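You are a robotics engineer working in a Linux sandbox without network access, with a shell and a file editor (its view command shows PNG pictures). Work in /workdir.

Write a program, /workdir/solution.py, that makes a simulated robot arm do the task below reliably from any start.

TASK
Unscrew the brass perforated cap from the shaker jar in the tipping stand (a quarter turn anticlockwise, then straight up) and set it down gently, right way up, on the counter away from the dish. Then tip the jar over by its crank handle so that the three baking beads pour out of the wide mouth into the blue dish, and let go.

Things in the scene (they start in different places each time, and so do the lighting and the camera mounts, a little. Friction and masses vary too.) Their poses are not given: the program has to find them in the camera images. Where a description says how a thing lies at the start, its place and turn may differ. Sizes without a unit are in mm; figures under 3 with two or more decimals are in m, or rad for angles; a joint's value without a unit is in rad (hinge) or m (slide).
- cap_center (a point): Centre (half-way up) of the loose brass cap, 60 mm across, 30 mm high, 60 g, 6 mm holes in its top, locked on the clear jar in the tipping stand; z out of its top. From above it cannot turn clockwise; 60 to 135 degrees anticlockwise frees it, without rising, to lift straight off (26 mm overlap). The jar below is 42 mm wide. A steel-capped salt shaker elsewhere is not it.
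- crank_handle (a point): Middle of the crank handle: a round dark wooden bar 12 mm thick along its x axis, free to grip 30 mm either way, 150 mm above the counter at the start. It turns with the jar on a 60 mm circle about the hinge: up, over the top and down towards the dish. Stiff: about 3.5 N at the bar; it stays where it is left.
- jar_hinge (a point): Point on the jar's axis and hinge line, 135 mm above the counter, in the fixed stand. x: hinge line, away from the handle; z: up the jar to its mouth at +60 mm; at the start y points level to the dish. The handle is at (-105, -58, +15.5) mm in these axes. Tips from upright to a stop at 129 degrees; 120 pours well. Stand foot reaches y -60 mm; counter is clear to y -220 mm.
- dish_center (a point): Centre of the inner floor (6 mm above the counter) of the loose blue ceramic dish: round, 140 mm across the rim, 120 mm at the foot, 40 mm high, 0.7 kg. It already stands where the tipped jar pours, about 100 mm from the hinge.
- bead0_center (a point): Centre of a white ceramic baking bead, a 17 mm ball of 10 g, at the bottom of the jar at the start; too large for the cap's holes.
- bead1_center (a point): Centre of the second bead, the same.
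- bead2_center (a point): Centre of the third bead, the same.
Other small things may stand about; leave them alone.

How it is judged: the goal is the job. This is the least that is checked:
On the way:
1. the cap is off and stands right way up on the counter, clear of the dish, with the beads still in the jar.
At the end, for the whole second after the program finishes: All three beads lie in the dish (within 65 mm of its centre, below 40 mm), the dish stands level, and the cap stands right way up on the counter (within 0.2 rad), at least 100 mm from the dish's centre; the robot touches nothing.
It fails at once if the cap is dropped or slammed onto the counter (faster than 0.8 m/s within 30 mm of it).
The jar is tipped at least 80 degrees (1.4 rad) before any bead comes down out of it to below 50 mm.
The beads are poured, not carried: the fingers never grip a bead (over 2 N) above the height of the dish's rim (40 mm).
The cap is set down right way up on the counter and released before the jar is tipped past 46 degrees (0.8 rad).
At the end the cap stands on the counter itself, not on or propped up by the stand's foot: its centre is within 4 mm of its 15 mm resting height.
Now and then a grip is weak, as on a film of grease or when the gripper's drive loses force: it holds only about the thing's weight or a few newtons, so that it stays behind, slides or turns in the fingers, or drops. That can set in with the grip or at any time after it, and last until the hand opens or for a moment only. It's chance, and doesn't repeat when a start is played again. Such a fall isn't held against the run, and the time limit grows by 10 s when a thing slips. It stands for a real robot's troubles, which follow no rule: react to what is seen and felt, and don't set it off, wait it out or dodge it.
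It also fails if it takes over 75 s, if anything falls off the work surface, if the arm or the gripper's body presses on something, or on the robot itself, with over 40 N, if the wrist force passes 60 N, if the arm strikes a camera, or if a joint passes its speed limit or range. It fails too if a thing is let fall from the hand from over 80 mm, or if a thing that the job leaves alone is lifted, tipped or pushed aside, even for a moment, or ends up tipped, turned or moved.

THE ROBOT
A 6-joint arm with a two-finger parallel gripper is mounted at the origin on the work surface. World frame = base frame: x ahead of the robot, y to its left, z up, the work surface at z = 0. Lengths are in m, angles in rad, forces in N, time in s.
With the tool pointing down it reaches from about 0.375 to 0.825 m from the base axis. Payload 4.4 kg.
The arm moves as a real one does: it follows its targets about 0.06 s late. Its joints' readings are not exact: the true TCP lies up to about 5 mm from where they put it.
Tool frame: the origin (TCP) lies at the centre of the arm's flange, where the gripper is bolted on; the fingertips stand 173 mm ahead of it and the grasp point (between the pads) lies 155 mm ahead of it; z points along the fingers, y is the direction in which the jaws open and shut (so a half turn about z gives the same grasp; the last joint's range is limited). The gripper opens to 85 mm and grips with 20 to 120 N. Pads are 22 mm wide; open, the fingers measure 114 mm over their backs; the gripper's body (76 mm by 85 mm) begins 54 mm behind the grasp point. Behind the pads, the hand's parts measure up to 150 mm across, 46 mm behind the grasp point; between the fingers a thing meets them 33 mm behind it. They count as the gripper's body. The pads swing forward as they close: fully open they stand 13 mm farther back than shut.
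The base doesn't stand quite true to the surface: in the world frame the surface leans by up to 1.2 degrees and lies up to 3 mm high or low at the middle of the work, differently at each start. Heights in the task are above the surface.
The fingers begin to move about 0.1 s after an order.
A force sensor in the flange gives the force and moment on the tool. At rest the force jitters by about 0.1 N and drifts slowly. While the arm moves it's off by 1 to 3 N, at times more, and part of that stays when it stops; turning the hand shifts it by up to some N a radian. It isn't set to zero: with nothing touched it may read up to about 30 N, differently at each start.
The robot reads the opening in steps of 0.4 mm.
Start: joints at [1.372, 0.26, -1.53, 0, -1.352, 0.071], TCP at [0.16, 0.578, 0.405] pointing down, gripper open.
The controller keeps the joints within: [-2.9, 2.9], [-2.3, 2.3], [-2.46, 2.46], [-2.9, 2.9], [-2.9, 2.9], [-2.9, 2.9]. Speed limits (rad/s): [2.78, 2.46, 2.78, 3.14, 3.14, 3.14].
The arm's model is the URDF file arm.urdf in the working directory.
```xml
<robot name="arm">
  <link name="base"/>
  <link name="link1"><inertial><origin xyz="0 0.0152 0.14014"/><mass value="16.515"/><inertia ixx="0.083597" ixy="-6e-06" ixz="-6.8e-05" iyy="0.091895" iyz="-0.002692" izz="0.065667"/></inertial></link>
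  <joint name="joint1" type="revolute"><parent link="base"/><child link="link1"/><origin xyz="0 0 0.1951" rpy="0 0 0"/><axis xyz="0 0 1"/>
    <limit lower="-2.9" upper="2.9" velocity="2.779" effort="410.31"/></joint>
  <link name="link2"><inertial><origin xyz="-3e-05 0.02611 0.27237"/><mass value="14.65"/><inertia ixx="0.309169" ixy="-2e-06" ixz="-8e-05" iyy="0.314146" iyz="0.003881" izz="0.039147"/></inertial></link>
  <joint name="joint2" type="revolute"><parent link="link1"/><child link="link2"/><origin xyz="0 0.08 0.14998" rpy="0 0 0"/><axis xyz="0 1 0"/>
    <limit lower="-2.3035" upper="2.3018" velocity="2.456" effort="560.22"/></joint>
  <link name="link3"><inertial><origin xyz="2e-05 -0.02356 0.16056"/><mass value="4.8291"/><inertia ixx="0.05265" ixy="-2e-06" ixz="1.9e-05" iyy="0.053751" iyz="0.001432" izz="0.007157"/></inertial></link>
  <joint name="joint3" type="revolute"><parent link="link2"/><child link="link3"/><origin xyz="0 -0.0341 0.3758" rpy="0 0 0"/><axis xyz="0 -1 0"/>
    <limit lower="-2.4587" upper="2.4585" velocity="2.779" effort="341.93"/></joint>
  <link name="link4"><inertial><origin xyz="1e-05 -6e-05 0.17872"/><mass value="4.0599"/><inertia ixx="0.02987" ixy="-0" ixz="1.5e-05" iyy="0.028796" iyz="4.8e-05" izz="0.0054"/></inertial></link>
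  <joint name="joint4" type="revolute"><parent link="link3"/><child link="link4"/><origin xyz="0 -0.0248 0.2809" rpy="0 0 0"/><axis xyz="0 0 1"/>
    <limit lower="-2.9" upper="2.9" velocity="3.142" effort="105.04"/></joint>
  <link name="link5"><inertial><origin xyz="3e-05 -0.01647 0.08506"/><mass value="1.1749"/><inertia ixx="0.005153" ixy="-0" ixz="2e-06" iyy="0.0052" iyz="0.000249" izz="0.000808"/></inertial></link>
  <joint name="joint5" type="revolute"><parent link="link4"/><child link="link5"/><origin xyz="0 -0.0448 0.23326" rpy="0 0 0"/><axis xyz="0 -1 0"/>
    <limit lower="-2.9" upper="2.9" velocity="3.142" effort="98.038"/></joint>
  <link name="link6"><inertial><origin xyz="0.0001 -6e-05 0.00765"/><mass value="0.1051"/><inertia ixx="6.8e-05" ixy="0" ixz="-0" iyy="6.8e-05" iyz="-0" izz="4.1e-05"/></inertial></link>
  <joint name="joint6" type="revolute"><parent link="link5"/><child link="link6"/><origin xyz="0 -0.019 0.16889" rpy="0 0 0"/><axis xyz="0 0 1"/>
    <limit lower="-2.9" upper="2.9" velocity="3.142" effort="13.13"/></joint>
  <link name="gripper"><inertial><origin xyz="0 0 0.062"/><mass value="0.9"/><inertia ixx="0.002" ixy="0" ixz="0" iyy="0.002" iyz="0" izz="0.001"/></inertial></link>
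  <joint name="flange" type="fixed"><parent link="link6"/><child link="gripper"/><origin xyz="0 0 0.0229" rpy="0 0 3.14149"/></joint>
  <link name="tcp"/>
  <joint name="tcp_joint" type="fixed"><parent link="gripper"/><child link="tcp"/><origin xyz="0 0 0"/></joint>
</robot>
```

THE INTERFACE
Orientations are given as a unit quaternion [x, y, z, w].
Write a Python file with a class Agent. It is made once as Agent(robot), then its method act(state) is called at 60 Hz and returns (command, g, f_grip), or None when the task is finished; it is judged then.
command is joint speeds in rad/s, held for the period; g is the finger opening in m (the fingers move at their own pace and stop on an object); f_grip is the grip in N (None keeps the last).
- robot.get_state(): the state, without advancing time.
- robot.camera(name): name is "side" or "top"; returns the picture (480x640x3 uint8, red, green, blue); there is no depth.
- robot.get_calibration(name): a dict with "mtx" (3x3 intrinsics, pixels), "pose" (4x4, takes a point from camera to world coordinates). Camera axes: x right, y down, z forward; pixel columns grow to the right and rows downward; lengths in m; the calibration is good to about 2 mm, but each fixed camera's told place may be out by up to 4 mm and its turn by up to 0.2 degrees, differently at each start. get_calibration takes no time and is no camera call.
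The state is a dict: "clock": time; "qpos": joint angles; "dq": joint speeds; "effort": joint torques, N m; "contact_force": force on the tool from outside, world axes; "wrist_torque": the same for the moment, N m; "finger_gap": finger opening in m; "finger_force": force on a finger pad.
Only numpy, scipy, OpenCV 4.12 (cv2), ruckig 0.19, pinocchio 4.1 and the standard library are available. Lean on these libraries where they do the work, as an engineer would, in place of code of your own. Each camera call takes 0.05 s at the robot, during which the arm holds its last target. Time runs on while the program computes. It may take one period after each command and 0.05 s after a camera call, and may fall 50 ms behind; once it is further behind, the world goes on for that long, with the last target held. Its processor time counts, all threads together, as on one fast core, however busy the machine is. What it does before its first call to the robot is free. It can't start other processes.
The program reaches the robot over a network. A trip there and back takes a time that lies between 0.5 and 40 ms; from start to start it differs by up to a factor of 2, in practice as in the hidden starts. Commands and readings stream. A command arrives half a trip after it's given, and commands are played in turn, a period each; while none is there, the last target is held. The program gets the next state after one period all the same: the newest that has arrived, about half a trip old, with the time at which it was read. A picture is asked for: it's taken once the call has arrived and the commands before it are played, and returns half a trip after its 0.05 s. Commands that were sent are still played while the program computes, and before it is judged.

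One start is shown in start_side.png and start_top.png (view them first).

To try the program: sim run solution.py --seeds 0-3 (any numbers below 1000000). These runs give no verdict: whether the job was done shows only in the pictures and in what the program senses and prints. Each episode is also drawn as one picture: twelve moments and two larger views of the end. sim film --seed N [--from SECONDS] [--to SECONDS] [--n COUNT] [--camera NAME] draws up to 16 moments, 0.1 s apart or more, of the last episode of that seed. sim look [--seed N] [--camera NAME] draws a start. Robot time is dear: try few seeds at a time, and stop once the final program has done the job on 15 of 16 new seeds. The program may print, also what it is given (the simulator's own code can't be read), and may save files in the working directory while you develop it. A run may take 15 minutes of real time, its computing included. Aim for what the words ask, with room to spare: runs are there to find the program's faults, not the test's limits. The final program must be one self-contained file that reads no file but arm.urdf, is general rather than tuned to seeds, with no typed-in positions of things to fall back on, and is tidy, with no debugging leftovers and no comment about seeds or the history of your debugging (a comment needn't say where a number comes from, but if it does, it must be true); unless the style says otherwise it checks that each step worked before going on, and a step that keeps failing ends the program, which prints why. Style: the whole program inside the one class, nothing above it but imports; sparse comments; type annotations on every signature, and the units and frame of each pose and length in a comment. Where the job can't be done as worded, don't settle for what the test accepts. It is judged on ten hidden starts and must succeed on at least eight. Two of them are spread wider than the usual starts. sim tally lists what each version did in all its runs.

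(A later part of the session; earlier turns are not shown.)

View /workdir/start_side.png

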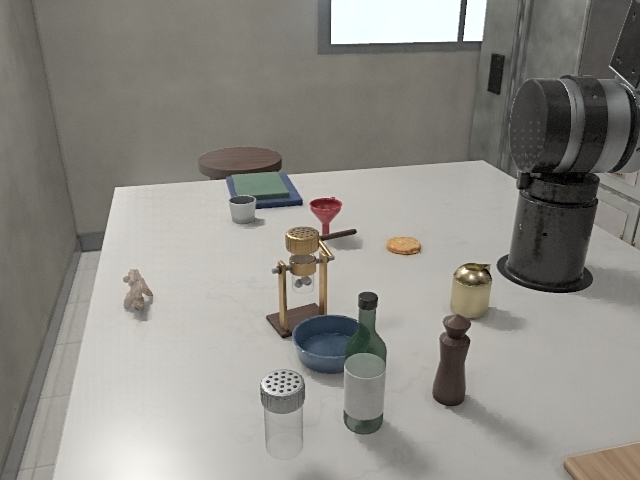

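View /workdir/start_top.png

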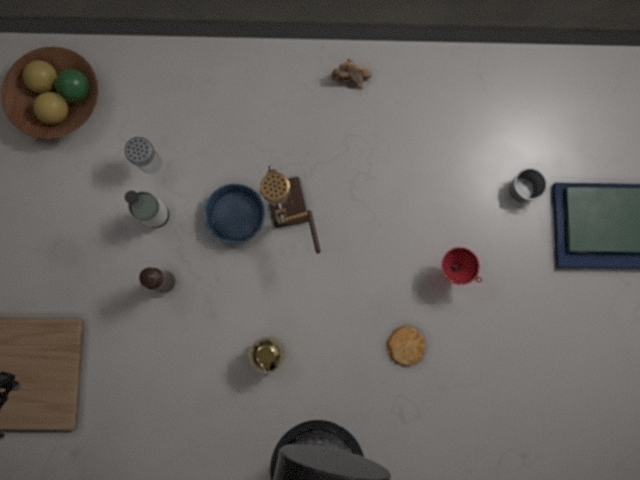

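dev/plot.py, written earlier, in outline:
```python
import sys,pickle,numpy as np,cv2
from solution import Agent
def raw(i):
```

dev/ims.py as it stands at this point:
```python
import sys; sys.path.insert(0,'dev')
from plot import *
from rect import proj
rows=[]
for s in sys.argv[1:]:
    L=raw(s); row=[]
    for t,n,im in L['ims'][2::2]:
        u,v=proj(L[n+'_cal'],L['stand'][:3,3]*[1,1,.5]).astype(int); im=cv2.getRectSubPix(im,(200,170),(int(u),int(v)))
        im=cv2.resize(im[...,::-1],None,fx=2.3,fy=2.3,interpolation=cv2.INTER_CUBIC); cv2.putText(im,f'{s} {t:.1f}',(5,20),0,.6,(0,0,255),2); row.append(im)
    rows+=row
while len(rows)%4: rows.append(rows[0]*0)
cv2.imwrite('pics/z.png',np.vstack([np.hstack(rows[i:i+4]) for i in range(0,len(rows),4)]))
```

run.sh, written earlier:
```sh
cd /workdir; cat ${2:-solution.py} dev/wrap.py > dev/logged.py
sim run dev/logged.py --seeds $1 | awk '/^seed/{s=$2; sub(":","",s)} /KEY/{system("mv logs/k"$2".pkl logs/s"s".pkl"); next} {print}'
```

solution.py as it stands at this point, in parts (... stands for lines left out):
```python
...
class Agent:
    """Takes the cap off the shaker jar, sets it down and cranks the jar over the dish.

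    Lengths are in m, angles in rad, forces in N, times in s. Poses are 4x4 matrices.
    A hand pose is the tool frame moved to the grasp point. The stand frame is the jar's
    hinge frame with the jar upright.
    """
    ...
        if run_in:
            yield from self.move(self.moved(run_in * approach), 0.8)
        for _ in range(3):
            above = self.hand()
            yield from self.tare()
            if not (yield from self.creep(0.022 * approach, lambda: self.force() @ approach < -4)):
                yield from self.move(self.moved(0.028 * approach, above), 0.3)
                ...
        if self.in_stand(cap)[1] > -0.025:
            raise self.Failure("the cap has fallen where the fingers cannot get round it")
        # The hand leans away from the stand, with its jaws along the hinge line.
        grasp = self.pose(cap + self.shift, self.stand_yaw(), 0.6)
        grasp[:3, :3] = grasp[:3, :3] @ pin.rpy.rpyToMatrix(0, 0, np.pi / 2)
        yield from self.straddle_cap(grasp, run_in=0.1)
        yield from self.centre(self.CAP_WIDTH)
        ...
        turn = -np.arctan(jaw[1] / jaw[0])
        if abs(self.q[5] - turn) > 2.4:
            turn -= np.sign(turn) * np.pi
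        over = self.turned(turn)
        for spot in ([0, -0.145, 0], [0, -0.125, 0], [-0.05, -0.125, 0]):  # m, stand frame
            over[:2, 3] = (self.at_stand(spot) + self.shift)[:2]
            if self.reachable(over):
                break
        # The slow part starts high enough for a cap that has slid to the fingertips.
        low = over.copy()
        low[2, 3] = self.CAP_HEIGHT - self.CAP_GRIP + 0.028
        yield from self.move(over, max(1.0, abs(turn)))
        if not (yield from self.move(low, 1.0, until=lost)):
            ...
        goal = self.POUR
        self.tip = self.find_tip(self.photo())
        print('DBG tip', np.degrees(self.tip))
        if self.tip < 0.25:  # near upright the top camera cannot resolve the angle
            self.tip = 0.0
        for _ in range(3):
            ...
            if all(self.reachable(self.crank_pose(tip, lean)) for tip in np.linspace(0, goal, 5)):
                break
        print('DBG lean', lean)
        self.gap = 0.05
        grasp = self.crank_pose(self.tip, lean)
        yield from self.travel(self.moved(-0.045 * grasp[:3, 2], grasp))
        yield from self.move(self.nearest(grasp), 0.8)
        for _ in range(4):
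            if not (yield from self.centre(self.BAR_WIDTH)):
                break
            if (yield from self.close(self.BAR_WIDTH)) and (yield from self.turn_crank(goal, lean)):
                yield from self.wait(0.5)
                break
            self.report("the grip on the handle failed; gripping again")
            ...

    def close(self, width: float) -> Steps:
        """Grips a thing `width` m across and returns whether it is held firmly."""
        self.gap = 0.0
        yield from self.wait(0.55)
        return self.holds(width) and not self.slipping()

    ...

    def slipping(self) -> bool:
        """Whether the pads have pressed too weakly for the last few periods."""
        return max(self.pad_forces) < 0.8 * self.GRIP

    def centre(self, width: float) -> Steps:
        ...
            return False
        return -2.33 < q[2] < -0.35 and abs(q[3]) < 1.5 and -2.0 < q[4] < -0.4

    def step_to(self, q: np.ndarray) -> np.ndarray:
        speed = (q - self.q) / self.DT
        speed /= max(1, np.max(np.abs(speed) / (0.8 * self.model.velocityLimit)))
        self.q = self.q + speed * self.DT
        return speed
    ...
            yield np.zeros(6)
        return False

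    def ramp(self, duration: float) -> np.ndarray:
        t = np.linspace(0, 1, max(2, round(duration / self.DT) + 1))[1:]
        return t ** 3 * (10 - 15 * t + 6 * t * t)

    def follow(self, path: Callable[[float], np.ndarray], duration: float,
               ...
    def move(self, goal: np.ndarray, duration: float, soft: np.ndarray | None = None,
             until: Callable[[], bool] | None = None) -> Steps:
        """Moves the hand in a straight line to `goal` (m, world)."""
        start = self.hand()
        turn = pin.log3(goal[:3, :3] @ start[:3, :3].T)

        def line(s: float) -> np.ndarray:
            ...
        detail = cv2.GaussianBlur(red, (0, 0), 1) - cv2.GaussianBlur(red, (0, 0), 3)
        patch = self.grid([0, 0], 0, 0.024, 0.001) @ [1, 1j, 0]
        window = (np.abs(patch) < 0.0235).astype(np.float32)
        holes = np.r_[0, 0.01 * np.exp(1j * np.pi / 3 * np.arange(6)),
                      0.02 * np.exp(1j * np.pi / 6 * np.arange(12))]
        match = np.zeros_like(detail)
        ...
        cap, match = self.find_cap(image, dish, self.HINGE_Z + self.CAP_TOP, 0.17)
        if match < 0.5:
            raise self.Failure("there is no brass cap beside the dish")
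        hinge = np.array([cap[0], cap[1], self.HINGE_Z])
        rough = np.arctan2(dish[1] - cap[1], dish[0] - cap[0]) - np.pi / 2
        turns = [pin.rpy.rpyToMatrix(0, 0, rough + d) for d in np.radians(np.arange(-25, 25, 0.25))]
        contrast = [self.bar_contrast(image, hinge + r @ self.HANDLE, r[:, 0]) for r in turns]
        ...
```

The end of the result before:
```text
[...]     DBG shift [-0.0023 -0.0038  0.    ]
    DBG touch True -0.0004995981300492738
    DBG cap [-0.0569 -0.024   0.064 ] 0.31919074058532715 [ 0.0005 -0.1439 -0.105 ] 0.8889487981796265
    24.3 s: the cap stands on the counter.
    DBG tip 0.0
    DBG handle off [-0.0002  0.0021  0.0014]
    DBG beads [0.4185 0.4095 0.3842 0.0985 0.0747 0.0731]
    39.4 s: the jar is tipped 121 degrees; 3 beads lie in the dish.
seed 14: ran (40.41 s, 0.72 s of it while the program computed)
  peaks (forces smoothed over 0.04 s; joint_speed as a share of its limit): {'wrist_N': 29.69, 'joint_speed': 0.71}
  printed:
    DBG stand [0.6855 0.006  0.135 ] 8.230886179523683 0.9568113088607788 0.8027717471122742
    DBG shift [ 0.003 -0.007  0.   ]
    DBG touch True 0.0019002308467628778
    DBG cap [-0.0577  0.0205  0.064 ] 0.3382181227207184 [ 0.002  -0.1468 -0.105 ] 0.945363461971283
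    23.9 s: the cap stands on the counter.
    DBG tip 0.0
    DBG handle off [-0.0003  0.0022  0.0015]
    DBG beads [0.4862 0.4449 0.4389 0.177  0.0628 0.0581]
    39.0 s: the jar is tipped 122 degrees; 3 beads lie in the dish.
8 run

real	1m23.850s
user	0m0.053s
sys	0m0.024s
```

```bash
cd /workdir; cat > dev/stats.py <<'E'
import sys; sys.path.insert(0,'dev')
from plot import *
for s in sys.argv[1:]:
    L,D=load(s); n=np.array(D['n']); F=D['F']; N=np.linalg.norm(F,axis=1); o=f'{s:>4} '
    for k in ('straddle','centre','unscrew','lift_cap','set_down_cap/creep','set_down_cap/open','turn_crank'):
        m=np.array([k in x for x in n])
        if m.any(): o+=f'{k[-8:]} {N[m].max():4.0f}'+(f' ff {D["ff"][m].min():4.1f}' if k in('unscrew','lift_cap','turn_crank','set_down_cap/creep') else '')+(f' fz {F[m,2].min():.0f}' if k=='lift_cap' else '')+' | '
    print(o)
E
python3 dev/stats.py 7 8 9 10 11 12 13 14; python3 dev/plot.py 7 22 38
```

View /workdir/pics/plot.png

```text
   7 straddle    8 | centre   19 | unscrew   17 ff 19.5 | lift_cap   18 ff 19.9 fz -13 | ap/creep    5 ff 25.5 | cap/open   17 | rn_crank   26 ff 19.4 | 
   8 straddle    6 | centre   21 | unscrew   17 ff 22.1 | lift_cap   17 ff 21.4 fz -3 | ap/creep    9 ff 22.4 | cap/open   17 | rn_crank   28 ff 19.4 | 
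   9 straddle    8 | centre   28 | unscrew   18 ff 24.3 | lift_cap   16 ff 23.5 fz -2 | ap/creep    3 ff 23.5 | cap/open   10 | rn_crank   30 ff 19.4 | 
  10 straddle   11 | centre   24 | unscrew   25 ff 23.7 | lift_cap   28 ff 23.2 fz -11 | ap/creep    7 ff 25.1 | cap/open   16 | rn_crank   25 ff 19.4 | 
  11 straddle    7 | centre   15 | unscrew    8 ff 23.9 | lift_cap    9 ff 23.7 fz -3 | ap/creep    4 ff 24.0 | cap/open   12 | rn_crank   31 ff 19.4 | 
  12 straddle    8 | centre   12 | unscrew   23 ff 20.8 | lift_cap   16 ff 20.3 fz -6 | ap/creep    7 ff 22.8 | cap/open   14 | rn_crank   35 ff 19.3 | 
  13 straddle   13 | centre   23 | unscrew   24 ff 19.0 | lift_cap   24 ff 18.7 fz -6 | ap/creep    9 ff 23.1 | cap/open   19 | rn_crank   38 ff 19.4 | 
  14 straddle    7 | centre   27 | unscrew   16 ff 25.1 | lift_cap   13 ff 24.5 fz -6 | ap/creep    5 ff 24.9 | cap/open   11 | rn_crank   28 ff 19.3 | 
22.1 remove_cap/stand_back/rise/move/follow | 24.6 pour/crank/travel/swing
```

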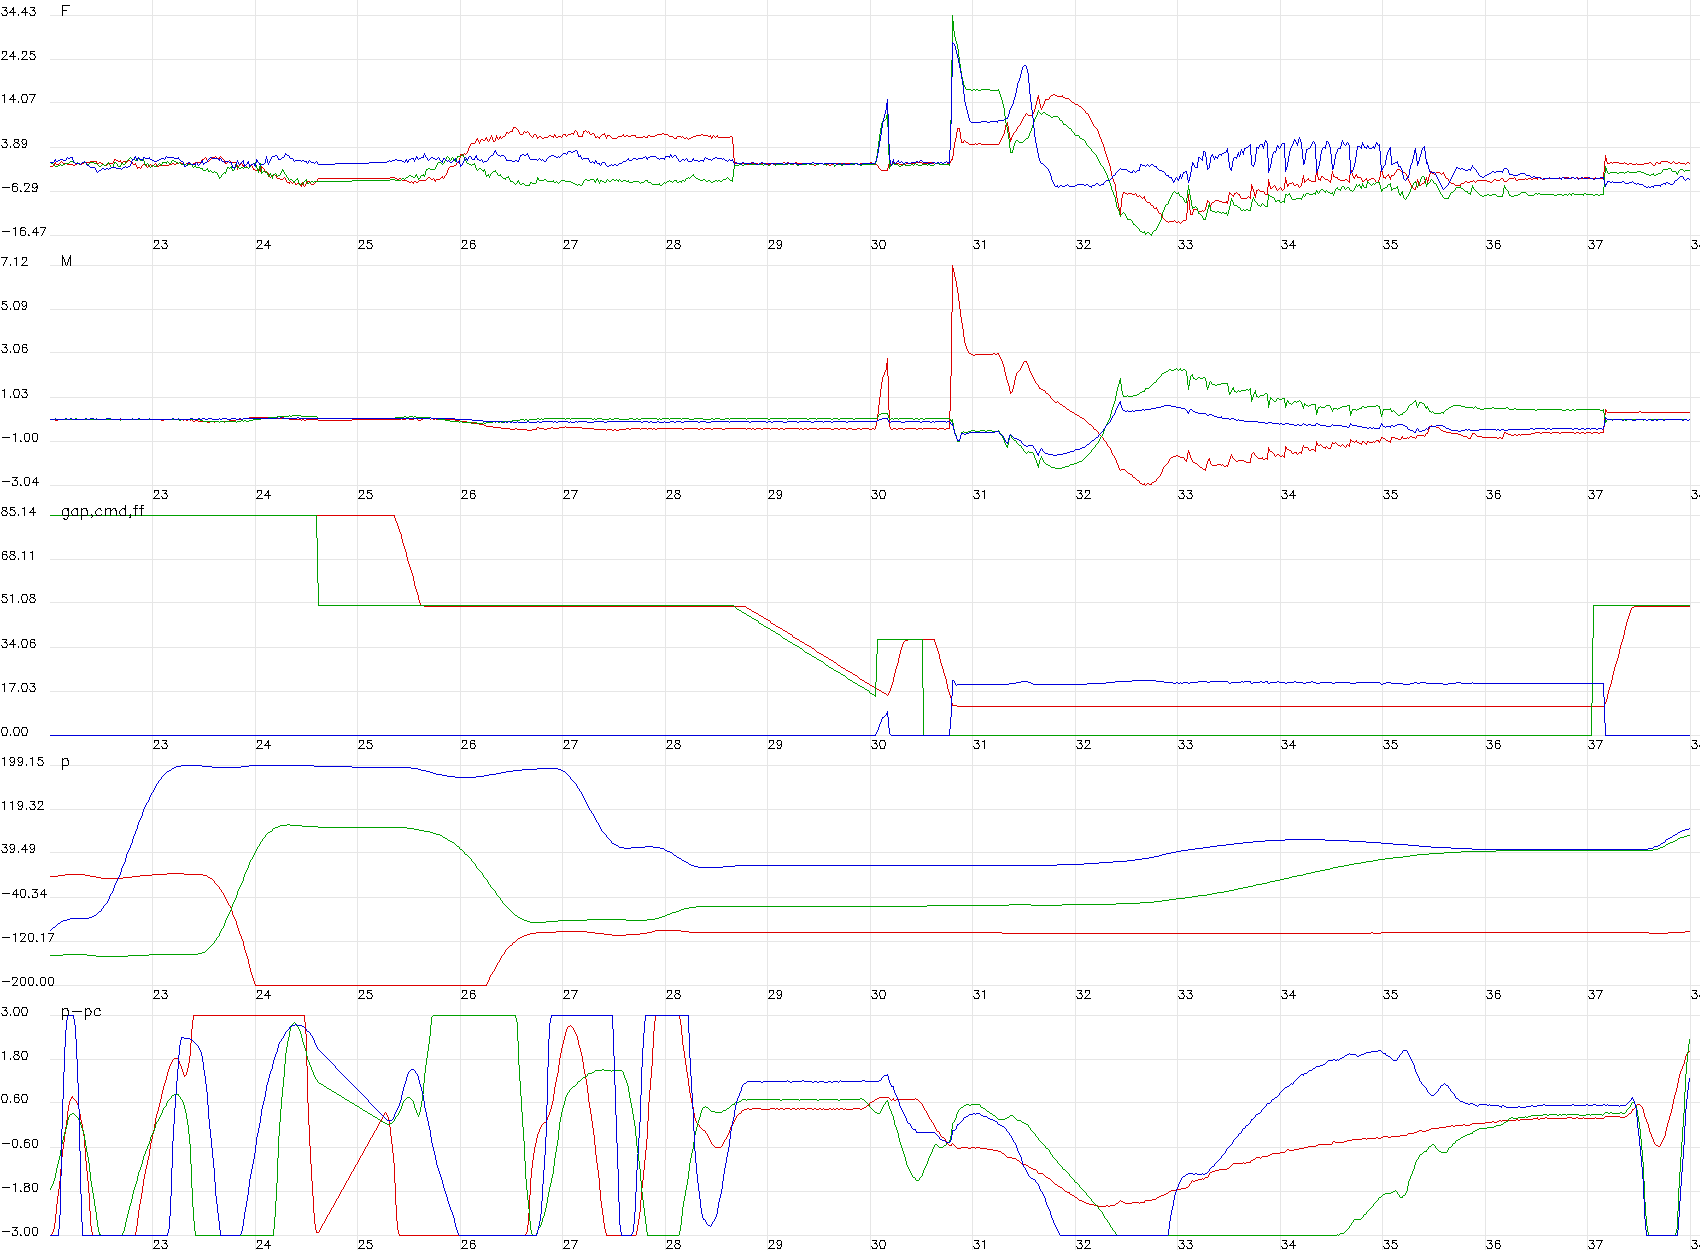

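```bash
cd /workdir; python3 - <<'E'
import re
s=open('solution.py').read()
def rep(a,b):
    global s
    assert s.count(a)==1,a
    s=s.replace(a,b)
rep("< 0.8 * self.GRIP","< 0.75 * self.GRIP"); rep("1.5e-4","2.5e-4")
rep('''        self.gap = 0.0
        yield from self.wait(0.55)
''','''        self.gap = width + 0.008
        yield from self.wait(0.2)
        while self.gap > width - 0.004:
            self.gap -= 0.03 * self.DT
            yield np.zeros(6)
        self.gap = 0.0
        yield from self.wait(0.3)
''')
rep('''                break
            if (yield from self.close(self.BAR_WIDTH))''','''                break
            # Gripping a little ahead moves the bar on instead of pressing it against its stop.
            lead = self.handle(self.tip + 0.035) - self.handle(self.tip)  # m, world
            self.tip += 0.035
            yield from self.move(self.moved(lead), 0.25)
            if (yield from self.close(self.BAR_WIDTH))''')
rep("        self.gap = 0.05\n","        self.gap = 0.06\n"); rep("self.tip < 0.25:","self.tip < 0.2:")
s=re.sub(r" *print\('DBG.*\n","",s)
rep('''            landed = yield from self.creep(np.array([0, 0, -0.042]), speed=0.008,
                                           until=lambda: self.force()[2] > 3 or lost())
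            if not landed:
''','''            if not (yield from self.creep(np.array([0, 0, -0.042]), speed=0.008,
                                          until=lambda: self.force()[2] > 3 or lost())):
''')
rep("        low = over.copy()\n","        low = over.copy()  # m, world\n")
rep("        over = self.turned(turn)\n","        over = self.turned(turn)  # m, world\n")
rep("        grasp = self.crank_pose(self.tip, lean)\n","        grasp = self.crank_pose(self.tip, lean)  # m, world\n")
rep("self.stand_yaw(), 0.6)\n","self.stand_yaw(), 0.6)  # m, world\n")
rep("            above = self.hand()\n","            above = self.hand()  # m, world\n")
rep("        start = self.hand()\n","        start = self.hand()  # m, world\n")
rep("cap[1], self.HINGE_Z])\n","cap[1], self.HINGE_Z])  # m, world\n")
rep("    def ramp(self, duration: float) -> np.ndarray:\n",'    def ramp(self, duration: float) -> np.ndarray:\n        """Minimum-jerk progress from 0 to 1, one value a period."""\n')
rep("    def step_to(self, q: np.ndarray) -> np.ndarray:\n",'    def step_to(self, q: np.ndarray) -> np.ndarray:\n        """Advances the joint targets one period towards q and returns the speeds for that."""\n')
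rep("        holes = np.r_[0,","        # Hole centres in the cap's top (m, as x + iy): one in the middle and rings of 6 and 12.\n        holes = np.r_[0,")
rep("    Lengths are in m, angles in rad, forces in N, times in s. Poses are 4x4 matrices.\n","    Lengths are in m, angles in rad, forces in N, times in s. Poses are 4x4 matrices, and\n    poses and offsets are in the world frame unless a comment says otherwise.\n")
open('solution.py','w').write(s)
E
cat solution.py > dev/expA.py; cat >> dev/expA.py <<'E'

class Agent(Agent):
    n=0; once=True
    def find_stand(self):
        super().find_stand(); self.true=self.stand.copy()
    def straddle_cap(self,g,run_in=0.0):
        if self.once: g=self.moved(0.017*self.stand[:3,0],g); self.once=False
        yield from super().straddle_cap(g,run_in)
    def at_stand(self,p):
        if list(p)==[0,-0.145,0]:
            self.n+=1
            if self.n==1: p=[0.015,-0.089,0]
        return super().at_stand(p)
E
cat solution.py > dev/expB.py; cat >> dev/expB.py <<'E'

class Agent(Agent):
    k=0; c=0
    def unscrew(self):
        self.k+=1; self.UNSCREW=np.radians(35 if self.k==1 else 95)
        return (yield from super().unscrew())
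    def lift_cap(self):
        if self.k==2:
            yield from self.open(); yield from self.move(self.moved([0,0,.06]),1); return True
        return (yield from super().lift_cap())
    def slipping(self):
        if self.tip>0.9 and self.c<2: self.c+=1; return True
        return super().slipping()
E
bash dev/run.sh 15 dev/expA.py; bash dev/run.sh 16 dev/expB.py; python3 dev/stats.py 15 16; python3 dev/ims.py 15 16; cat solution.py
```

View /workdir/pics/z.png

```text
seed 15: ran (64.27 s, 1.02 s of it while the program computed)
  peaks (forces smoothed over 0.04 s; joint_speed as a share of its limit): {'wrist_N': 26.31, 'joint_speed': 0.71}
  printed:
    5.3 s: a finger met the cap's top; moving aside.
    26.9 s: the cap is not clear of the stand.
    46.8 s: the cap stands on the counter.
    62.8 s: the jar is tipped 114 degrees; 3 beads lie in the dish.
seed 15 drawn, picture: /workdir/pics/film_35_15.png
1 run
seed 16: ran (67.59 s, 0.99 s of it while the program computed)
  peaks (forces smoothed over 0.04 s; joint_speed as a share of its limit): {'wrist_N': 29.11, 'joint_speed': 0.71}
  printed:
    15.2 s: the grip on the cap is weak or the cap is still locked; gripping again.
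    23.6 s: the cap is still on the jar.
    46.4 s: the cap stands on the counter.
    56.5 s: the grip on the handle failed; gripping again.
    66.1 s: the jar is tipped 122 degrees; 3 beads lie in the dish.
seed 16 drawn, picture: /workdir/pics/film_36_16.png
1 run
  15 straddle    9 | centre   27 | unscrew   29 ff 18.8 | lift_cap   21 ff 19.8 fz -12 | ap/creep   11 ff 21.7 | cap/open   27 | rn_crank   29 ff 19.4 | 
  16 straddle    7 | centre   23 | unscrew   28 ff 19.0 | lift_cap   32 ff  0.0 fz -27 | ap/creep    4 ff 23.7 | cap/open   18 | rn_crank   28 ff 19.4 | 
from collections import deque
from collections.abc import Callable, Generator
from typing import Any

import cv2
import numpy as np
import pinocchio as pin


class Agent:
    """Takes the cap off the shaker jar, sets it down and cranks the jar over the dish.

    Lengths are in m, angles in rad, forces in N, times in s. Poses are 4x4 matrices, and
    poses and offsets are in the world frame unless a comment says otherwise.
    A hand pose is the tool frame moved to the grasp point. The stand frame is the jar's
    hinge frame with the jar upright.
    """

    class Failure(Exception):
        """A step that cannot be completed."""

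    Steps = Generator[np.ndarray, None, Any]  # yields joint speeds, rad/s

    DT = 1 / 60
    GRASP_DEPTH = 0.155  # m, flange to grasp point along tool z
    OPEN = 0.085  # m, finger gap
    GRIP = 20.0
    TRAVEL_Z = 0.33  # m, world height of the grasp point when passing over things
    LEVEL = np.diag([1.0, 1.0, 0.0])  # projects on the world's xy plane

    HINGE_Z = 0.135  # m, above the counter
    CAP_TOP = 0.064  # m, stand z of the top of the cap on the jar
    CAP_WIDTH = 0.060  # m
    CAP_HEIGHT = 0.030  # m
    CAP_GRIP = 0.008  # m, grasp point below the cap's top
    HANDLE = np.array([-0.105, -0.058, 0.0155])  # m, stand frame, jar upright
    BAR_WIDTH = 0.012  # m
    UNSCREW = np.radians(95)
    POUR = np.radians(120)

    def __init__(self, robot: Any) -> None:
        self.robot = robot
        self.model = pin.buildModelFromUrdf("arm.urdf")
        tcp = self.model.frames[self.model.getFrameId("tcp")]
        grasp = tcp.placement * pin.SE3(np.eye(3), np.array([0, 0, self.GRASP_DEPTH]))
        self.grasp_id = self.model.addFrame(
            pin.Frame("grasp", tcp.parentJoint, grasp, pin.FrameType.OP_FRAME))
        self.data = self.model.createData()
        self.state: dict[str, Any] = {}
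        self.q = np.zeros(6)  # rad, joint targets
        self.gap = self.OPEN  # m, ordered finger gap
        self.pad_forces: deque[float] = deque(maxlen=4)
        self.force_zero = np.zeros(3)  # N, tool axes
        self.moment_zero = np.zeros(3)  # N m, tool axes
        self.stand = np.eye(4)  # m, stand frame in the world, as seen
        self.dish = np.zeros(3)  # m, world, centre of the rim, as seen
        self.shift = np.zeros(3)  # m, world, from where a thing is seen to where it is felt
        self.cap_turned = False
        self.tip = 0.0  # rad, how far the jar is tipped
        self.steps = self.job()

    def act(self, state: dict[str, Any]) -> tuple[np.ndarray, float, float] | None:
        self.state = state
        self.pad_forces.append(state["finger_force"])
        try:
            return next(self.steps), self.gap, self.GRIP
        except StopIteration:
            return None
        except self.Failure as failure:
            print(f"Stopped at {state['clock']:.1f} s: {failure}.")
            return None

    def report(self, event: str) -> None:
        print(f"{self.state['clock']:.1f} s: {event}.")

    def job(self) -> Steps:
        self.q = np.array(self.state["qpos"])
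        self.find_stand()
        yield from self.remove_cap()
        yield from self.pour()

    # The cap

    def remove_cap(self) -> Steps:
        cap, on_jar = self.at_stand([0, 0, self.CAP_TOP]), True  # m, world, the cap's top
        for _ in range(4):
            if (yield from (self.take_off_cap(cap) if on_jar else self.pick_up_cap(cap))):
                yield from self.set_down_cap()
            yield from self.stand_back()
            cap, on_jar = self.locate_cap()
            if not on_jar and self.stands_clear(cap):
                self.report("the cap stands on the counter")
                return
            self.report(f"the cap is {'still on the jar' if on_jar else 'not clear of the stand'}")
        raise self.Failure("the cap could not be set down")

    def stands_clear(self, cap: np.ndarray) -> bool:
        """Whether a cap at `cap` (m, world) is away from the dish and the stand's foot."""
        x, y, _ = self.in_stand(cap)
        from_foot = np.hypot(max(abs(x) - 0.06, 0), max(-0.06 - y, y - 0.02, 0))  # m
        return from_foot > 0.033 and np.linalg.norm((cap - self.dish)[:2]) > 0.105

    def take_off_cap(self, cap: np.ndarray) -> Steps:
        """Returns whether the cap, whose top is at `cap` (m, world), is now held above the jar."""
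        seen = cap - [0, 0, self.CAP_GRIP]  # m, world
        upright = self.at_stand([0, 0, self.CAP_TOP - self.CAP_GRIP])  # m, world
        if self.cap_turned:
            # Squeezing across the hinge line rights a jar that a slip has nudged.
            yield from self.straddle_cap(self.pose(seen + self.shift, self.stand_yaw()))
            yield from self.move(self.moved(upright + self.shift - self.hand()[:3, 3]), 0.4)
            yield from self.close(self.CAP_WIDTH)
            yield from self.open()
        else:
            yield from self.straddle_cap(self.pose(seen, self.stand_yaw() + np.pi / 2))
            yield from self.centre(self.CAP_WIDTH)
            yield from self.move(self.turned(-np.pi / 2), 1.3, soft=self.LEVEL)
            yield from self.centre(self.CAP_WIDTH)
            self.shift[:2] = (self.hand()[:3, 3] - upright)[:2]
        for _ in range(5):
            if self.cap_turned:
                yield from self.swing(np.r_[self.q[:5], 0])  # room to turn either way
            yield from self.tare()
            if ((yield from self.close(self.CAP_WIDTH)) and (yield from self.unscrew())
                    and (yield from self.lift_cap())):
                return self.holds(self.CAP_WIDTH)
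            self.report("the grip on the cap is weak or the cap is still locked; gripping again")
            yield from self.open()
            yield from self.move(self.moved(upright + self.shift - self.hand()[:3, 3]), 0.4)
        raise self.Failure("the cap does not come off the jar")

    def straddle_cap(self, grasp: np.ndarray, run_in: float = 0.0) -> Steps:
        """Brings the open fingers round the cap to the hand pose `grasp` (m, world), after an
        extra `run_in` m along the tool axis."""
        self.gap = self.OPEN
        approach = grasp[:3, 2]
        yield from self.travel(self.moved(-(0.028 + run_in) * approach, grasp))
        if run_in:
            yield from self.move(self.moved(run_in * approach), 0.8)
        for _ in range(3):
            above = self.hand()  # m, world
            yield from self.tare()
            if not (yield from self.creep(0.022 * approach, lambda: self.force() @ approach < -4)):
                yield from self.move(self.moved(0.028 * approach, above), 0.3)
                return
            aside = 0.007 * np.sign(self.side_force()) * above[:3, 1]  # m, world
            self.report("a finger met the cap's top; moving aside")
            yield from self.move(above, 0.4)
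            yield from self.move(self.moved(aside), 0.4)
        raise self.Failure("the fingers do not go round the cap")

    def unscrew(self) -> Steps:
        """Turns the held cap a quarter turn from its stop; returns whether the grip lasted."""
        if self.cap_turned:
            # After a slip the cap's angle is unknown, so it is wound back to its stop first.
            yield from self.move(self.turned(-2.1), 2.2, soft=self.LEVEL,
                                 until=lambda: self.moment()[2] < -0.4 or self.slipping())
        self.cap_turned = True
        return not (yield from self.move(self.turned(self.UNSCREW), 1.7, soft=self.LEVEL,
                                         until=self.slipping))

    def lift_cap(self) -> Steps:
        """Returns whether the hand rose clear of the jar; if not, the cap is back on its seat."""
        seat = self.hand()[:3, 3]  # m, world

        def failed() -> bool:
            on_neck = self.hand()[2, 3] - seat[2] < 0.028
            return self.force()[2] < -20 or (on_neck and self.slipping())

        # The lift is high enough for a cap that has slid to the fingertips.
        if ((yield from self.creep(np.array([0, 0, 0.011]), failed, soft=self.LEVEL))
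                or (yield from self.move(self.moved([0, 0, 0.052]), 1.1, self.LEVEL, failed))):
            yield from self.creep(seat - self.hand()[:3, 3], lambda: self.force()[2] > 4)
            return False
        return True

    def pick_up_cap(self, cap: np.ndarray) -> Steps:
        """Returns whether a fallen cap, whose top is at `cap` (m, world), is now held."""
        if self.in_stand(cap)[1] > -0.025:
            raise self.Failure("the cap has fallen where the fingers cannot get round it")
        # The hand leans away from the stand, with its jaws along the hinge line.
        grasp = self.pose(cap + self.shift, self.stand_yaw(), 0.6)  # m, world
        grasp[:3, :3] = grasp[:3, :3] @ pin.rpy.rpyToMatrix(0, 0, np.pi / 2)
        yield from self.straddle_cap(grasp, run_in=0.1)
        yield from self.centre(self.CAP_WIDTH)
        if not (yield from self.close(self.CAP_WIDTH)):
            yield from self.open()
            yield from self.close(self.CAP_WIDTH)
        yield from self.move(self.moved(-0.11 * grasp[:3, 2]), 1.2)
        return self.holds(self.CAP_WIDTH)

    def set_down_cap(self) -> Steps:
        """Stands the held cap behind the stand and lets go, unless it is lost on the way."""
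        def lost() -> bool:
            return not self.holds(self.CAP_WIDTH)

        # The jaws end up along the hinge line, which keeps the hand clear of the crank.
        jaw = self.in_stand(self.stand[:3, 3] + self.hand()[:3, 1])
        turn = -np.arctan(jaw[1] / jaw[0])
        if abs(self.q[5] - turn) > 2.4:
            turn -= np.sign(turn) * np.pi
        over = self.turned(turn)  # m, world
        for spot in ([0, -0.145, 0], [0, -0.125, 0], [-0.05, -0.125, 0]):  # m, stand frame
            over[:2, 3] = (self.at_stand(spot) + self.shift)[:2]
            if self.reachable(over):
                break
        # The slow part starts high enough for a cap that has slid to the fingertips.
        low = over.copy()  # m, world
        low[2, 3] = self.CAP_HEIGHT - self.CAP_GRIP + 0.028
        yield from self.move(over, max(1.0, abs(turn)))
        if not (yield from self.move(low, 1.0, until=lost)):
            yield from self.tare()
            if not (yield from self.creep(np.array([0, 0, -0.042]), speed=0.008,
                                          until=lambda: self.force()[2] > 3 or lost())):
                raise self.Failure("the counter is not felt under the cap")
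        if lost():
            self.report("the cap slipped out of the fingers")
        yield from self.open()
        yield from self.move(self.moved([0, 0, 0.03]), 0.5)

    # The crank

    def pour(self) -> Steps:
        goal = self.POUR
        self.tip = self.find_tip(self.photo())
        if self.tip < 0.2:  # near upright the top camera cannot resolve the angle
            self.tip = 0.0
        for _ in range(3):
            yield from self.crank(goal)
            yield from self.stand_back()
            image = self.photo()
            self.tip, beads = self.find_tip(image), self.count_beads(image)
            self.report(f"the jar is tipped {np.degrees(self.tip):.0f} degrees; "
                        f"{beads} beads lie in the dish")
            if beads >= 3 and self.tip > np.pi / 2:
                return
            if self.tip > self.POUR - 0.1:
                if goal > self.POUR:
                    break
                goal = self.POUR + 0.1
        raise self.Failure("not all the beads are seen in the dish")

    def crank_pose(self, tip: float, lean: float) -> np.ndarray:
        """Hand pose (m, world) on the handle. The hand leans from `lean` to `-lean` during the
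        pour, so that a pad pushes the bar and friction is hardly needed."""
        return self.pose(self.handle(tip) + self.shift, self.stand_yaw(),
                         lean * (1 - 2 * tip / self.POUR))

    def crank(self, goal: float) -> Steps:
        """Grips the handle, turns it until the jar is tipped by `goal`, and lets go."""
        for lean in (0.6, 0.45, 0.3, 0.15, 0.0):
            if all(self.reachable(self.crank_pose(tip, lean)) for tip in np.linspace(0, goal, 5)):
                break
        self.gap = 0.06
        grasp = self.crank_pose(self.tip, lean)  # m, world
        yield from self.travel(self.moved(-0.045 * grasp[:3, 2], grasp))
        yield from self.move(self.nearest(grasp), 0.8)
        for _ in range(4):
            if not (yield from self.centre(self.BAR_WIDTH)):
                break
            # Gripping a little ahead moves the bar on instead of pressing it against its stop.
            lead = self.handle(self.tip + 0.035) - self.handle(self.tip)  # m, world
            self.tip += 0.035
            yield from self.move(self.moved(lead), 0.25)
            if (yield from self.close(self.BAR_WIDTH)) and (yield from self.turn_crank(goal, lean)):
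                yield from self.wait(0.5)
                break
            self.report("the grip on the handle failed; gripping again")
            yield from self.open(0.04)
        yield from self.open(0.05)
        yield from self.move(self.moved(-0.045 * self.hand()[:3, 2]), 0.6)

    def turn_crank(self, goal: float, lean: float) -> Steps:
        """Returns whether the held handle got to `goal` or to the jar's stop."""
        start = self.tip
        offset = self.hand()[:3, 3] - self.crank_pose(start, lean)[:3, 3]  # m, world

        def arc(s: float) -> np.ndarray:
            self.tip = start + s * (goal - start)
            return self.nearest(self.moved(offset, self.crank_pose(self.tip, lean)))

        def failed() -> bool:
< truncated lines 303-365 >
..., push = None, 0.0  # m, N
        while self.gap > width - 0.008:
            if self.state["finger_force"] > 0.05:
                first_gap = first_gap or self.state["finger_gap"]
                push += self.side_force()
                if abs(self.side_force()) > 0.8 or self.state["finger_force"] > resting + 1:
                    break
            self.gap -= 0.025 * self.DT
            yield np.zeros(6)
        self.gap = min(wide, width + 0.025)
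        if first_gap is None:
            return False
        slack = max(first_gap - width, 0) / 2  # m
        yield from self.move(self.moved(np.sign(push) * slack * self.hand()[:3, 1]), 0.45)
        return True

    def give(self, soft: np.ndarray | None) -> np.ndarray:
        """One period's yielding to force (m, world), in the directions `soft` projects on."""
        force = np.zeros(3) if soft is None else soft @ self.force()
        return 2.5e-4 * self.DT * force * (1 - 5 / max(np.linalg.norm(force), 5))

    def creep(self, offset: np.ndarray, until: Callable[[], bool], speed: float = 0.011,
              soft: np.ndarray | None = None) -> Steps:
        """Moves by `offset` (m, world) at `speed` (m/s). Backs off and returns True as soon
        as `until` holds."""
        count = round(np.linalg.norm(offset) / (speed * self.DT))
        for _ in range(count):
            if until():
                back = -0.0015 * offset / np.linalg.norm(offset)  # m, world
                yield self.step_to(self.solve(self.moved(back), self.q))
                return True
            yield self.step_to(self.solve(self.moved(offset / count + self.give(soft)), self.q))
        return False

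    # Motion

    def hand(self, q: np.ndarray | None = None) -> np.ndarray:
        """Hand pose (m, world) at the joints q, by default at the joint targets."""
        pin.framesForwardKinematics(self.model, self.data, self.q if q is None else np.array(q))
        return self.data.oMf[self.grasp_id].homogeneous.copy()

    @staticmethod
    def pose(point: Any, yaw: float, lean: float = 0.0) -> np.ndarray:
        """Hand pose at `point` (m, world): pointing down, leant about its x axis."""
        return pin.SE3(pin.rpy.rpyToMatrix(np.pi + lean, 0, yaw), np.array(point)).homogeneous

    def moved(self, offset: Any, pose: np.ndarray | None = None) -> np.ndarray:
        """`pose` (m, world; by default the hand's) displaced by `offset` (m, world)."""
        result = self.hand() if pose is None else pose.copy()
        result[:3, 3] += offset
        return result

    def turned(self, angle: float) -> np.ndarray:
        """The hand pose (m, world) turned anticlockwise about the vertical."""
        result = self.hand()
        result[:3, :3] = pin.rpy.rpyToMatrix(0, 0, angle) @ result[:3, :3]
        return result

    def nearest(self, pose: np.ndarray) -> np.ndarray:
        """The hand pose (m, world) or its half turn, whichever is nearer to the hand's."""
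        return pose if pose[:3, 1] @ self.hand()[:3, 1] > 0 else pose @ np.diag([-1, -1, 1, 1])

    def solve(self, pose: np.ndarray, seed: np.ndarray) -> np.ndarray:
        """Joints near `seed` for a hand pose (m, world)."""
        q, goal = seed.copy(), pin.SE3(pose)
        for _ in range(60):
            error = pin.log6(pin.SE3(self.hand(q)).actInv(goal)).vector
            if np.linalg.norm(error) < 1e-6:
                return q
            jacobian = pin.computeFrameJacobian(self.model, self.data, q, self.grasp_id)
            step = np.linalg.solve(jacobian.T @ jacobian + 1e-6 * np.eye(6), jacobian.T @ error)
            q += step * min(1, 0.3 / np.abs(step).max())
        raise self.Failure(f"the point {pose[:3, 3].round(3)} is out of reach")

    def posture(self, pose: np.ndarray) -> np.ndarray:
        """Elbow-up joints for a hand pose (m, world) or its half turn."""
        seed = np.array([np.arctan2(pose[1, 3], pose[0, 3]), 0.2, -1.7, 0, -1.2, 0])
        if pose[:3, 1] @ self.hand(seed)[:3, 1] < 0:
            pose = pose @ np.diag([-1, -1, 1, 1])
        q = self.solve(pose, seed)
        q[5] = (q[5] + 1.9) % np.pi - 1.9  # leaves room for a clockwise quarter turn
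        return q

    def reachable(self, pose: np.ndarray) -> bool:
        """Whether elbow and wrist are neither folded nor stretched at a hand pose (m, world)."""
        try:
            q = self.posture(pose)
        except self.Failure:
            return False
        return -2.33 < q[2] < -0.35 and abs(q[3]) < 1.5 and -2.0 < q[4] < -0.4

    def step_to(self, q: np.ndarray) -> np.ndarray:
        """Advances the joint targets one period towards q and returns the speeds for that."""
        speed = (q - self.q) / self.DT
        speed /= max(1, np.max(np.abs(speed) / (0.8 * self.model.velocityLimit)))
        self.q = self.q + speed * self.DT
        return speed

    def wait(self, duration: float, until: Callable[[], bool] | None = None) -> Steps:
        for _ in range(round(duration / self.DT)):
            if until and until():
                return True
            yield np.zeros(6)
        return False

    def ramp(self, duration: float) -> np.ndarray:
        """Minimum-jerk progress from 0 to 1, one value a period."""
        t = np.linspace(0, 1, max(2, round(duration / self.DT) + 1))[1:]
        return t ** 3 * (10 - 15 * t + 6 * t * t)

    def follow(self, path: Callable[[float], np.ndarray], duration: float,
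               soft: np.ndarray | None = None, until: Callable[[], bool] | None = None) -> Steps:
        """Follows hand poses (m, world) from path(0) to path(1), giving way to force in the
        directions that `soft` projects on. Returns whether `until` cut it short."""
        give = np.zeros(3)  # m, world
        for s in self.ramp(duration):
            if until and until():
                return True
            give += self.give(soft)
            yield self.step_to(self.solve(self.moved(give, path(s)), self.q))
        return False

    def move(self, goal: np.ndarray, duration: float, soft: np.ndarray | None = None,
             until: Callable[[], bool] | None = None) -> Steps:
        """Moves the hand in a straight line to `goal` (m, world)."""
        start = self.hand()  # m, world
        turn = pin.log3(goal[:3, :3] @ start[:3, :3].T)

        def line(s: float) -> np.ndarray:
            return pin.SE3(pin.exp3(s * turn) @ start[:3, :3],
                           (1 - s) * start[:3, 3] + s * goal[:3, 3]).homogeneous

        return (yield from self.follow(line, duration, soft, until))

    def swing(self, q: np.ndarray) -> Steps:
        start = self.q.copy()
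        duration = 0.3 + 2.6 * np.max(np.abs(q - start) / self.model.velocityLimit)
        for s in self.ramp(duration):
            yield self.step_to(start + s * (q - start))

    def rise(self) -> Steps:
        height = self.TRAVEL_Z - self.hand()[2, 3]  # m
        if height > 0.005:
            yield from self.move(self.moved([0, 0, height]), 0.4 + 2.7 * height)

    def travel(self, goal: np.ndarray) -> Steps:
        """Goes up, across and down to the hand pose `goal` (m, world) or its half turn."""
        yield from self.rise()
        height = self.TRAVEL_Z - goal[2, 3]  # m
        yield from self.swing(self.posture(self.moved([0, 0, height], goal)))
        yield from self.move(self.moved([0, 0, -height]), 0.4 + 3 * height)

    def stand_back(self) -> Steps:
        """Takes the arm out of the top camera's view of the stand."""
        yield from self.rise()
        bearing = np.arctan2(self.stand[1, 3], self.stand[0, 3]) + 0.85
        point = [0.45 * np.cos(bearing), 0.45 * np.sin(bearing), self.TRAVEL_Z]  # m, world
        yield from self.swing(np.r_[self.posture(self.pose(point, bearing))[:5], self.q[5]])

    # The stand

    def stand_yaw(self) -> float:
        return float(np.arctan2(self.stand[1, 0], self.stand[0, 0]))

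    def at_stand(self, points: Any) -> np.ndarray:
        """Takes points (m) from the stand frame to the world."""
        return np.asarray(points) @ self.stand[:3, :3].T + self.stand[:3, 3]

    def in_stand(self, point: np.ndarray) -> np.ndarray:
        """Takes a point (m) from the world to the stand frame."""
        return (point - self.stand[:3, 3]) @ self.stand[:3, :3]

    def handle(self, tip: float) -> np.ndarray:
        """Middle of the handle (m, world) with the jar tipped by `tip`."""
        return self.at_stand(pin.rpy.rpyToMatrix(-tip, 0, 0) @ self.HANDLE)

    # Vision

    def photo(self) -> np.ndarray:
        return np.mean([self.robot.camera("top") for _ in range(2)], axis=0, dtype=np.float32)

    def sample(self, image: np.ndarray, points: np.ndarray) -> np.ndarray:
        """The image's colours at a 2-D array of points (m, world)."""
        calibration = self.robot.get_calibration("top")
        pose = np.asarray(calibration["pose"])
        pixels = (points - pose[:3, 3]) @ (pose[:3, :3] @ np.asarray(calibration["mtx"]).T)
        pixels = (pixels[..., :2] / pixels[..., 2:]).astype(np.float32)
        return cv2.remap(image, pixels, None, cv2.INTER_CUBIC, borderMode=cv2.BORDER_REPLICATE)

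    @staticmethod
    def grid(centre: Any, z: float, half: float, pitch: float) -> np.ndarray:
        """Level square of points (m, world) at height z, `half` m either side of `centre`."""
        steps = pitch * np.arange(-round(half / pitch), round(half / pitch) + 1)
        x, y = np.meshgrid(centre[0] + steps, centre[1] + steps)
        return np.dstack([x, y, np.full_like(x, z)])

    @staticmethod
    def warmth(colours: np.ndarray) -> np.ndarray:
        """Positive for brass and wood, negative for blue, whatever the brightness."""
        return (colours[..., 0] - colours[..., 2]) / (colours[..., 0] + colours[..., 2] + 1)

    def find_dish(self, image: np.ndarray) -> np.ndarray | None:
        """Centre of the dish's rim (m, world), searched for over the arm's reach."""
        points = self.grid([0.5, 0], 0.04, 0.55, 0.0025)
        warmth = self.warmth(self.sample(image, points))
        blue = (warmth < np.median(warmth) - 0.09).astype(np.float32)
        radius = np.linalg.norm(self.grid([0, 0], 0, 0.09, 0.0025), axis=2)
        disc, ring = radius < 0.07, (radius > 0.073) & (radius < 0.088)
        score = cv2.filter2D(blue, -1, disc / disc.sum() - ring / ring.sum())
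        _, best, _, (col, row) = cv2.minMaxLoc(score)
        return points[row, col] if best > 0.55 else None

    def find_cap(self, image: np.ndarray, near: np.ndarray, z: float,
                 half: float) -> tuple[np.ndarray, float]:
        """Best match (m, world) for the cap's holes at height z, and its correlation."""
        points = self.grid(near, z, half, 0.001)
        colours = self.sample(image, points)
        red = np.log(np.maximum(colours[..., 0], 1))
        detail = cv2.GaussianBlur(red, (0, 0), 1) - cv2.GaussianBlur(red, (0, 0), 3)
        patch = self.grid([0, 0], 0, 0.024, 0.001) @ [1, 1j, 0]
        window = (np.abs(patch) < 0.0235).astype(np.float32)
        # Hole centres in the cap's top (m, as x + iy): one in the middle and rings of 6 and 12.
        holes = np.r_[0, 0.01 * np.exp(1j * np.pi / 3 * np.arange(6)),
                      0.02 * np.exp(1j * np.pi / 6 * np.arange(12))]
        match = np.zeros_like(detail)
        for turn in np.radians(np.arange(0, 60, 5)):
            distance = np.abs(patch[..., None] - holes * np.exp(1j * turn))
            pattern = -np.exp(-0.5 * (distance / 0.0025) ** 2).sum(axis=2)
            pattern = window * (pattern - pattern[window > 0].mean())
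            match = np.maximum(match, cv2.filter2D(detail, -1, pattern / np.linalg.norm(pattern)))
        match /= np.sqrt(np.maximum(cv2.filter2D(detail ** 2, -1, window), 1e-3))
        warmth = self.warmth(colours)
        match *= cv2.blur(warmth, (31, 31)) > np.median(warmth) + 0.1
        _, best, _, (col, row) = cv2.minMaxLoc(match)
        return points[row, col], best

    def bar_contrast(self, image: np.ndarray, middle: np.ndarray, axis: np.ndarray) -> float:
        """How much darker than both its sides a bar at `middle` (m, world) along `axis` is."""
        eye = np.asarray(self.robot.get_calibration("top")["pose"])[:3, 3]
        across = np.cross(axis, middle - eye)
        across /= np.linalg.norm(across)
        along = np.linspace(-0.028, 0.028, 15)[:, None, None] * axis
        points = middle + along + np.array([-0.011, 0.011, -0.003, 0, 0.003])[:, None] * across
        shade = np.log(np.maximum(self.sample(image, points).mean(axis=2), 1))
        return float(np.mean(shade[:, :2].min(axis=1) - shade[:, 2:].mean(axis=1)))

    def find_stand(self) -> None:
        image = self.photo()
        dish = self.find_dish(image)
        if dish is None:
            raise self.Failure("the dish is not in view")
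        cap, match = self.find_cap(image, dish, self.HINGE_Z + self.CAP_TOP, 0.17)
        if match < 0.5:
            raise self.Failure("there is no brass cap beside the dish")
        hinge = np.array([cap[0], cap[1], self.HINGE_Z])  # m, world
        rough = np.arctan2(dish[1] - cap[1], dish[0] - cap[0]) - np.pi / 2
        turns = [pin.rpy.rpyToMatrix(0, 0, rough + d) for d in np.radians(np.arange(-25, 25, 0.25))]
        contrast = [self.bar_contrast(image, hinge + r @ self.HANDLE, r[:, 0]) for r in turns]
        if max(contrast) < 0.2:
            raise self.Failure("the crank handle is not in view")
        self.stand = pin.SE3(turns[np.argmax(contrast)], hinge).homogeneous
        self.dish = dish

    def locate_cap(self) -> tuple[np.ndarray, bool]:
        """Centre of the cap's top (m, world), and whether the cap is on the jar."""
        image, hinge = self.photo(), self.stand[:3, 3]
        high, high_match = self.find_cap(image, hinge, self.HINGE_Z + self.CAP_TOP, 0.06)
        low, low_match = self.find_cap(image, hinge, self.CAP_HEIGHT, 0.35)
        if max(high_match, low_match) < 0.55:
            raise self.Failure("the cap's top is not seen on the jar or on the counter")
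        return (high, True) if high_match > low_match else (low, False)

    def find_tip(self, image: np.ndarray) -> float:
        """How far the jar is tipped, from where its handle is seen."""
        tips = np.radians(np.arange(0, 130))
        contrast = [self.bar_contrast(image, self.handle(tip), self.stand[:3, 0]) for tip in tips]
        if max(contrast) < 0.15:
            raise self.Failure("the crank handle is not in view")
        return float(tips[np.argmax(contrast)])

    def count_beads(self, image: np.ndarray) -> int:
        points = self.grid(self.dish, 0.0145, 0.08, 0.001)
        red = np.log(np.maximum(self.sample(image, points)[..., 0], 1))
        spots = cv2.GaussianBlur(red, (0, 0), 3) - cv2.GaussianBlur(red, (0, 0), 7)
        peaks = spots == cv2.dilate(spots, np.ones((13, 13), np.uint8))
        inside = np.linalg.norm((points - self.dish)[..., :2], axis=2) < 0.058
        return int(np.sum(peaks & inside & (spots > 0.28)))
```

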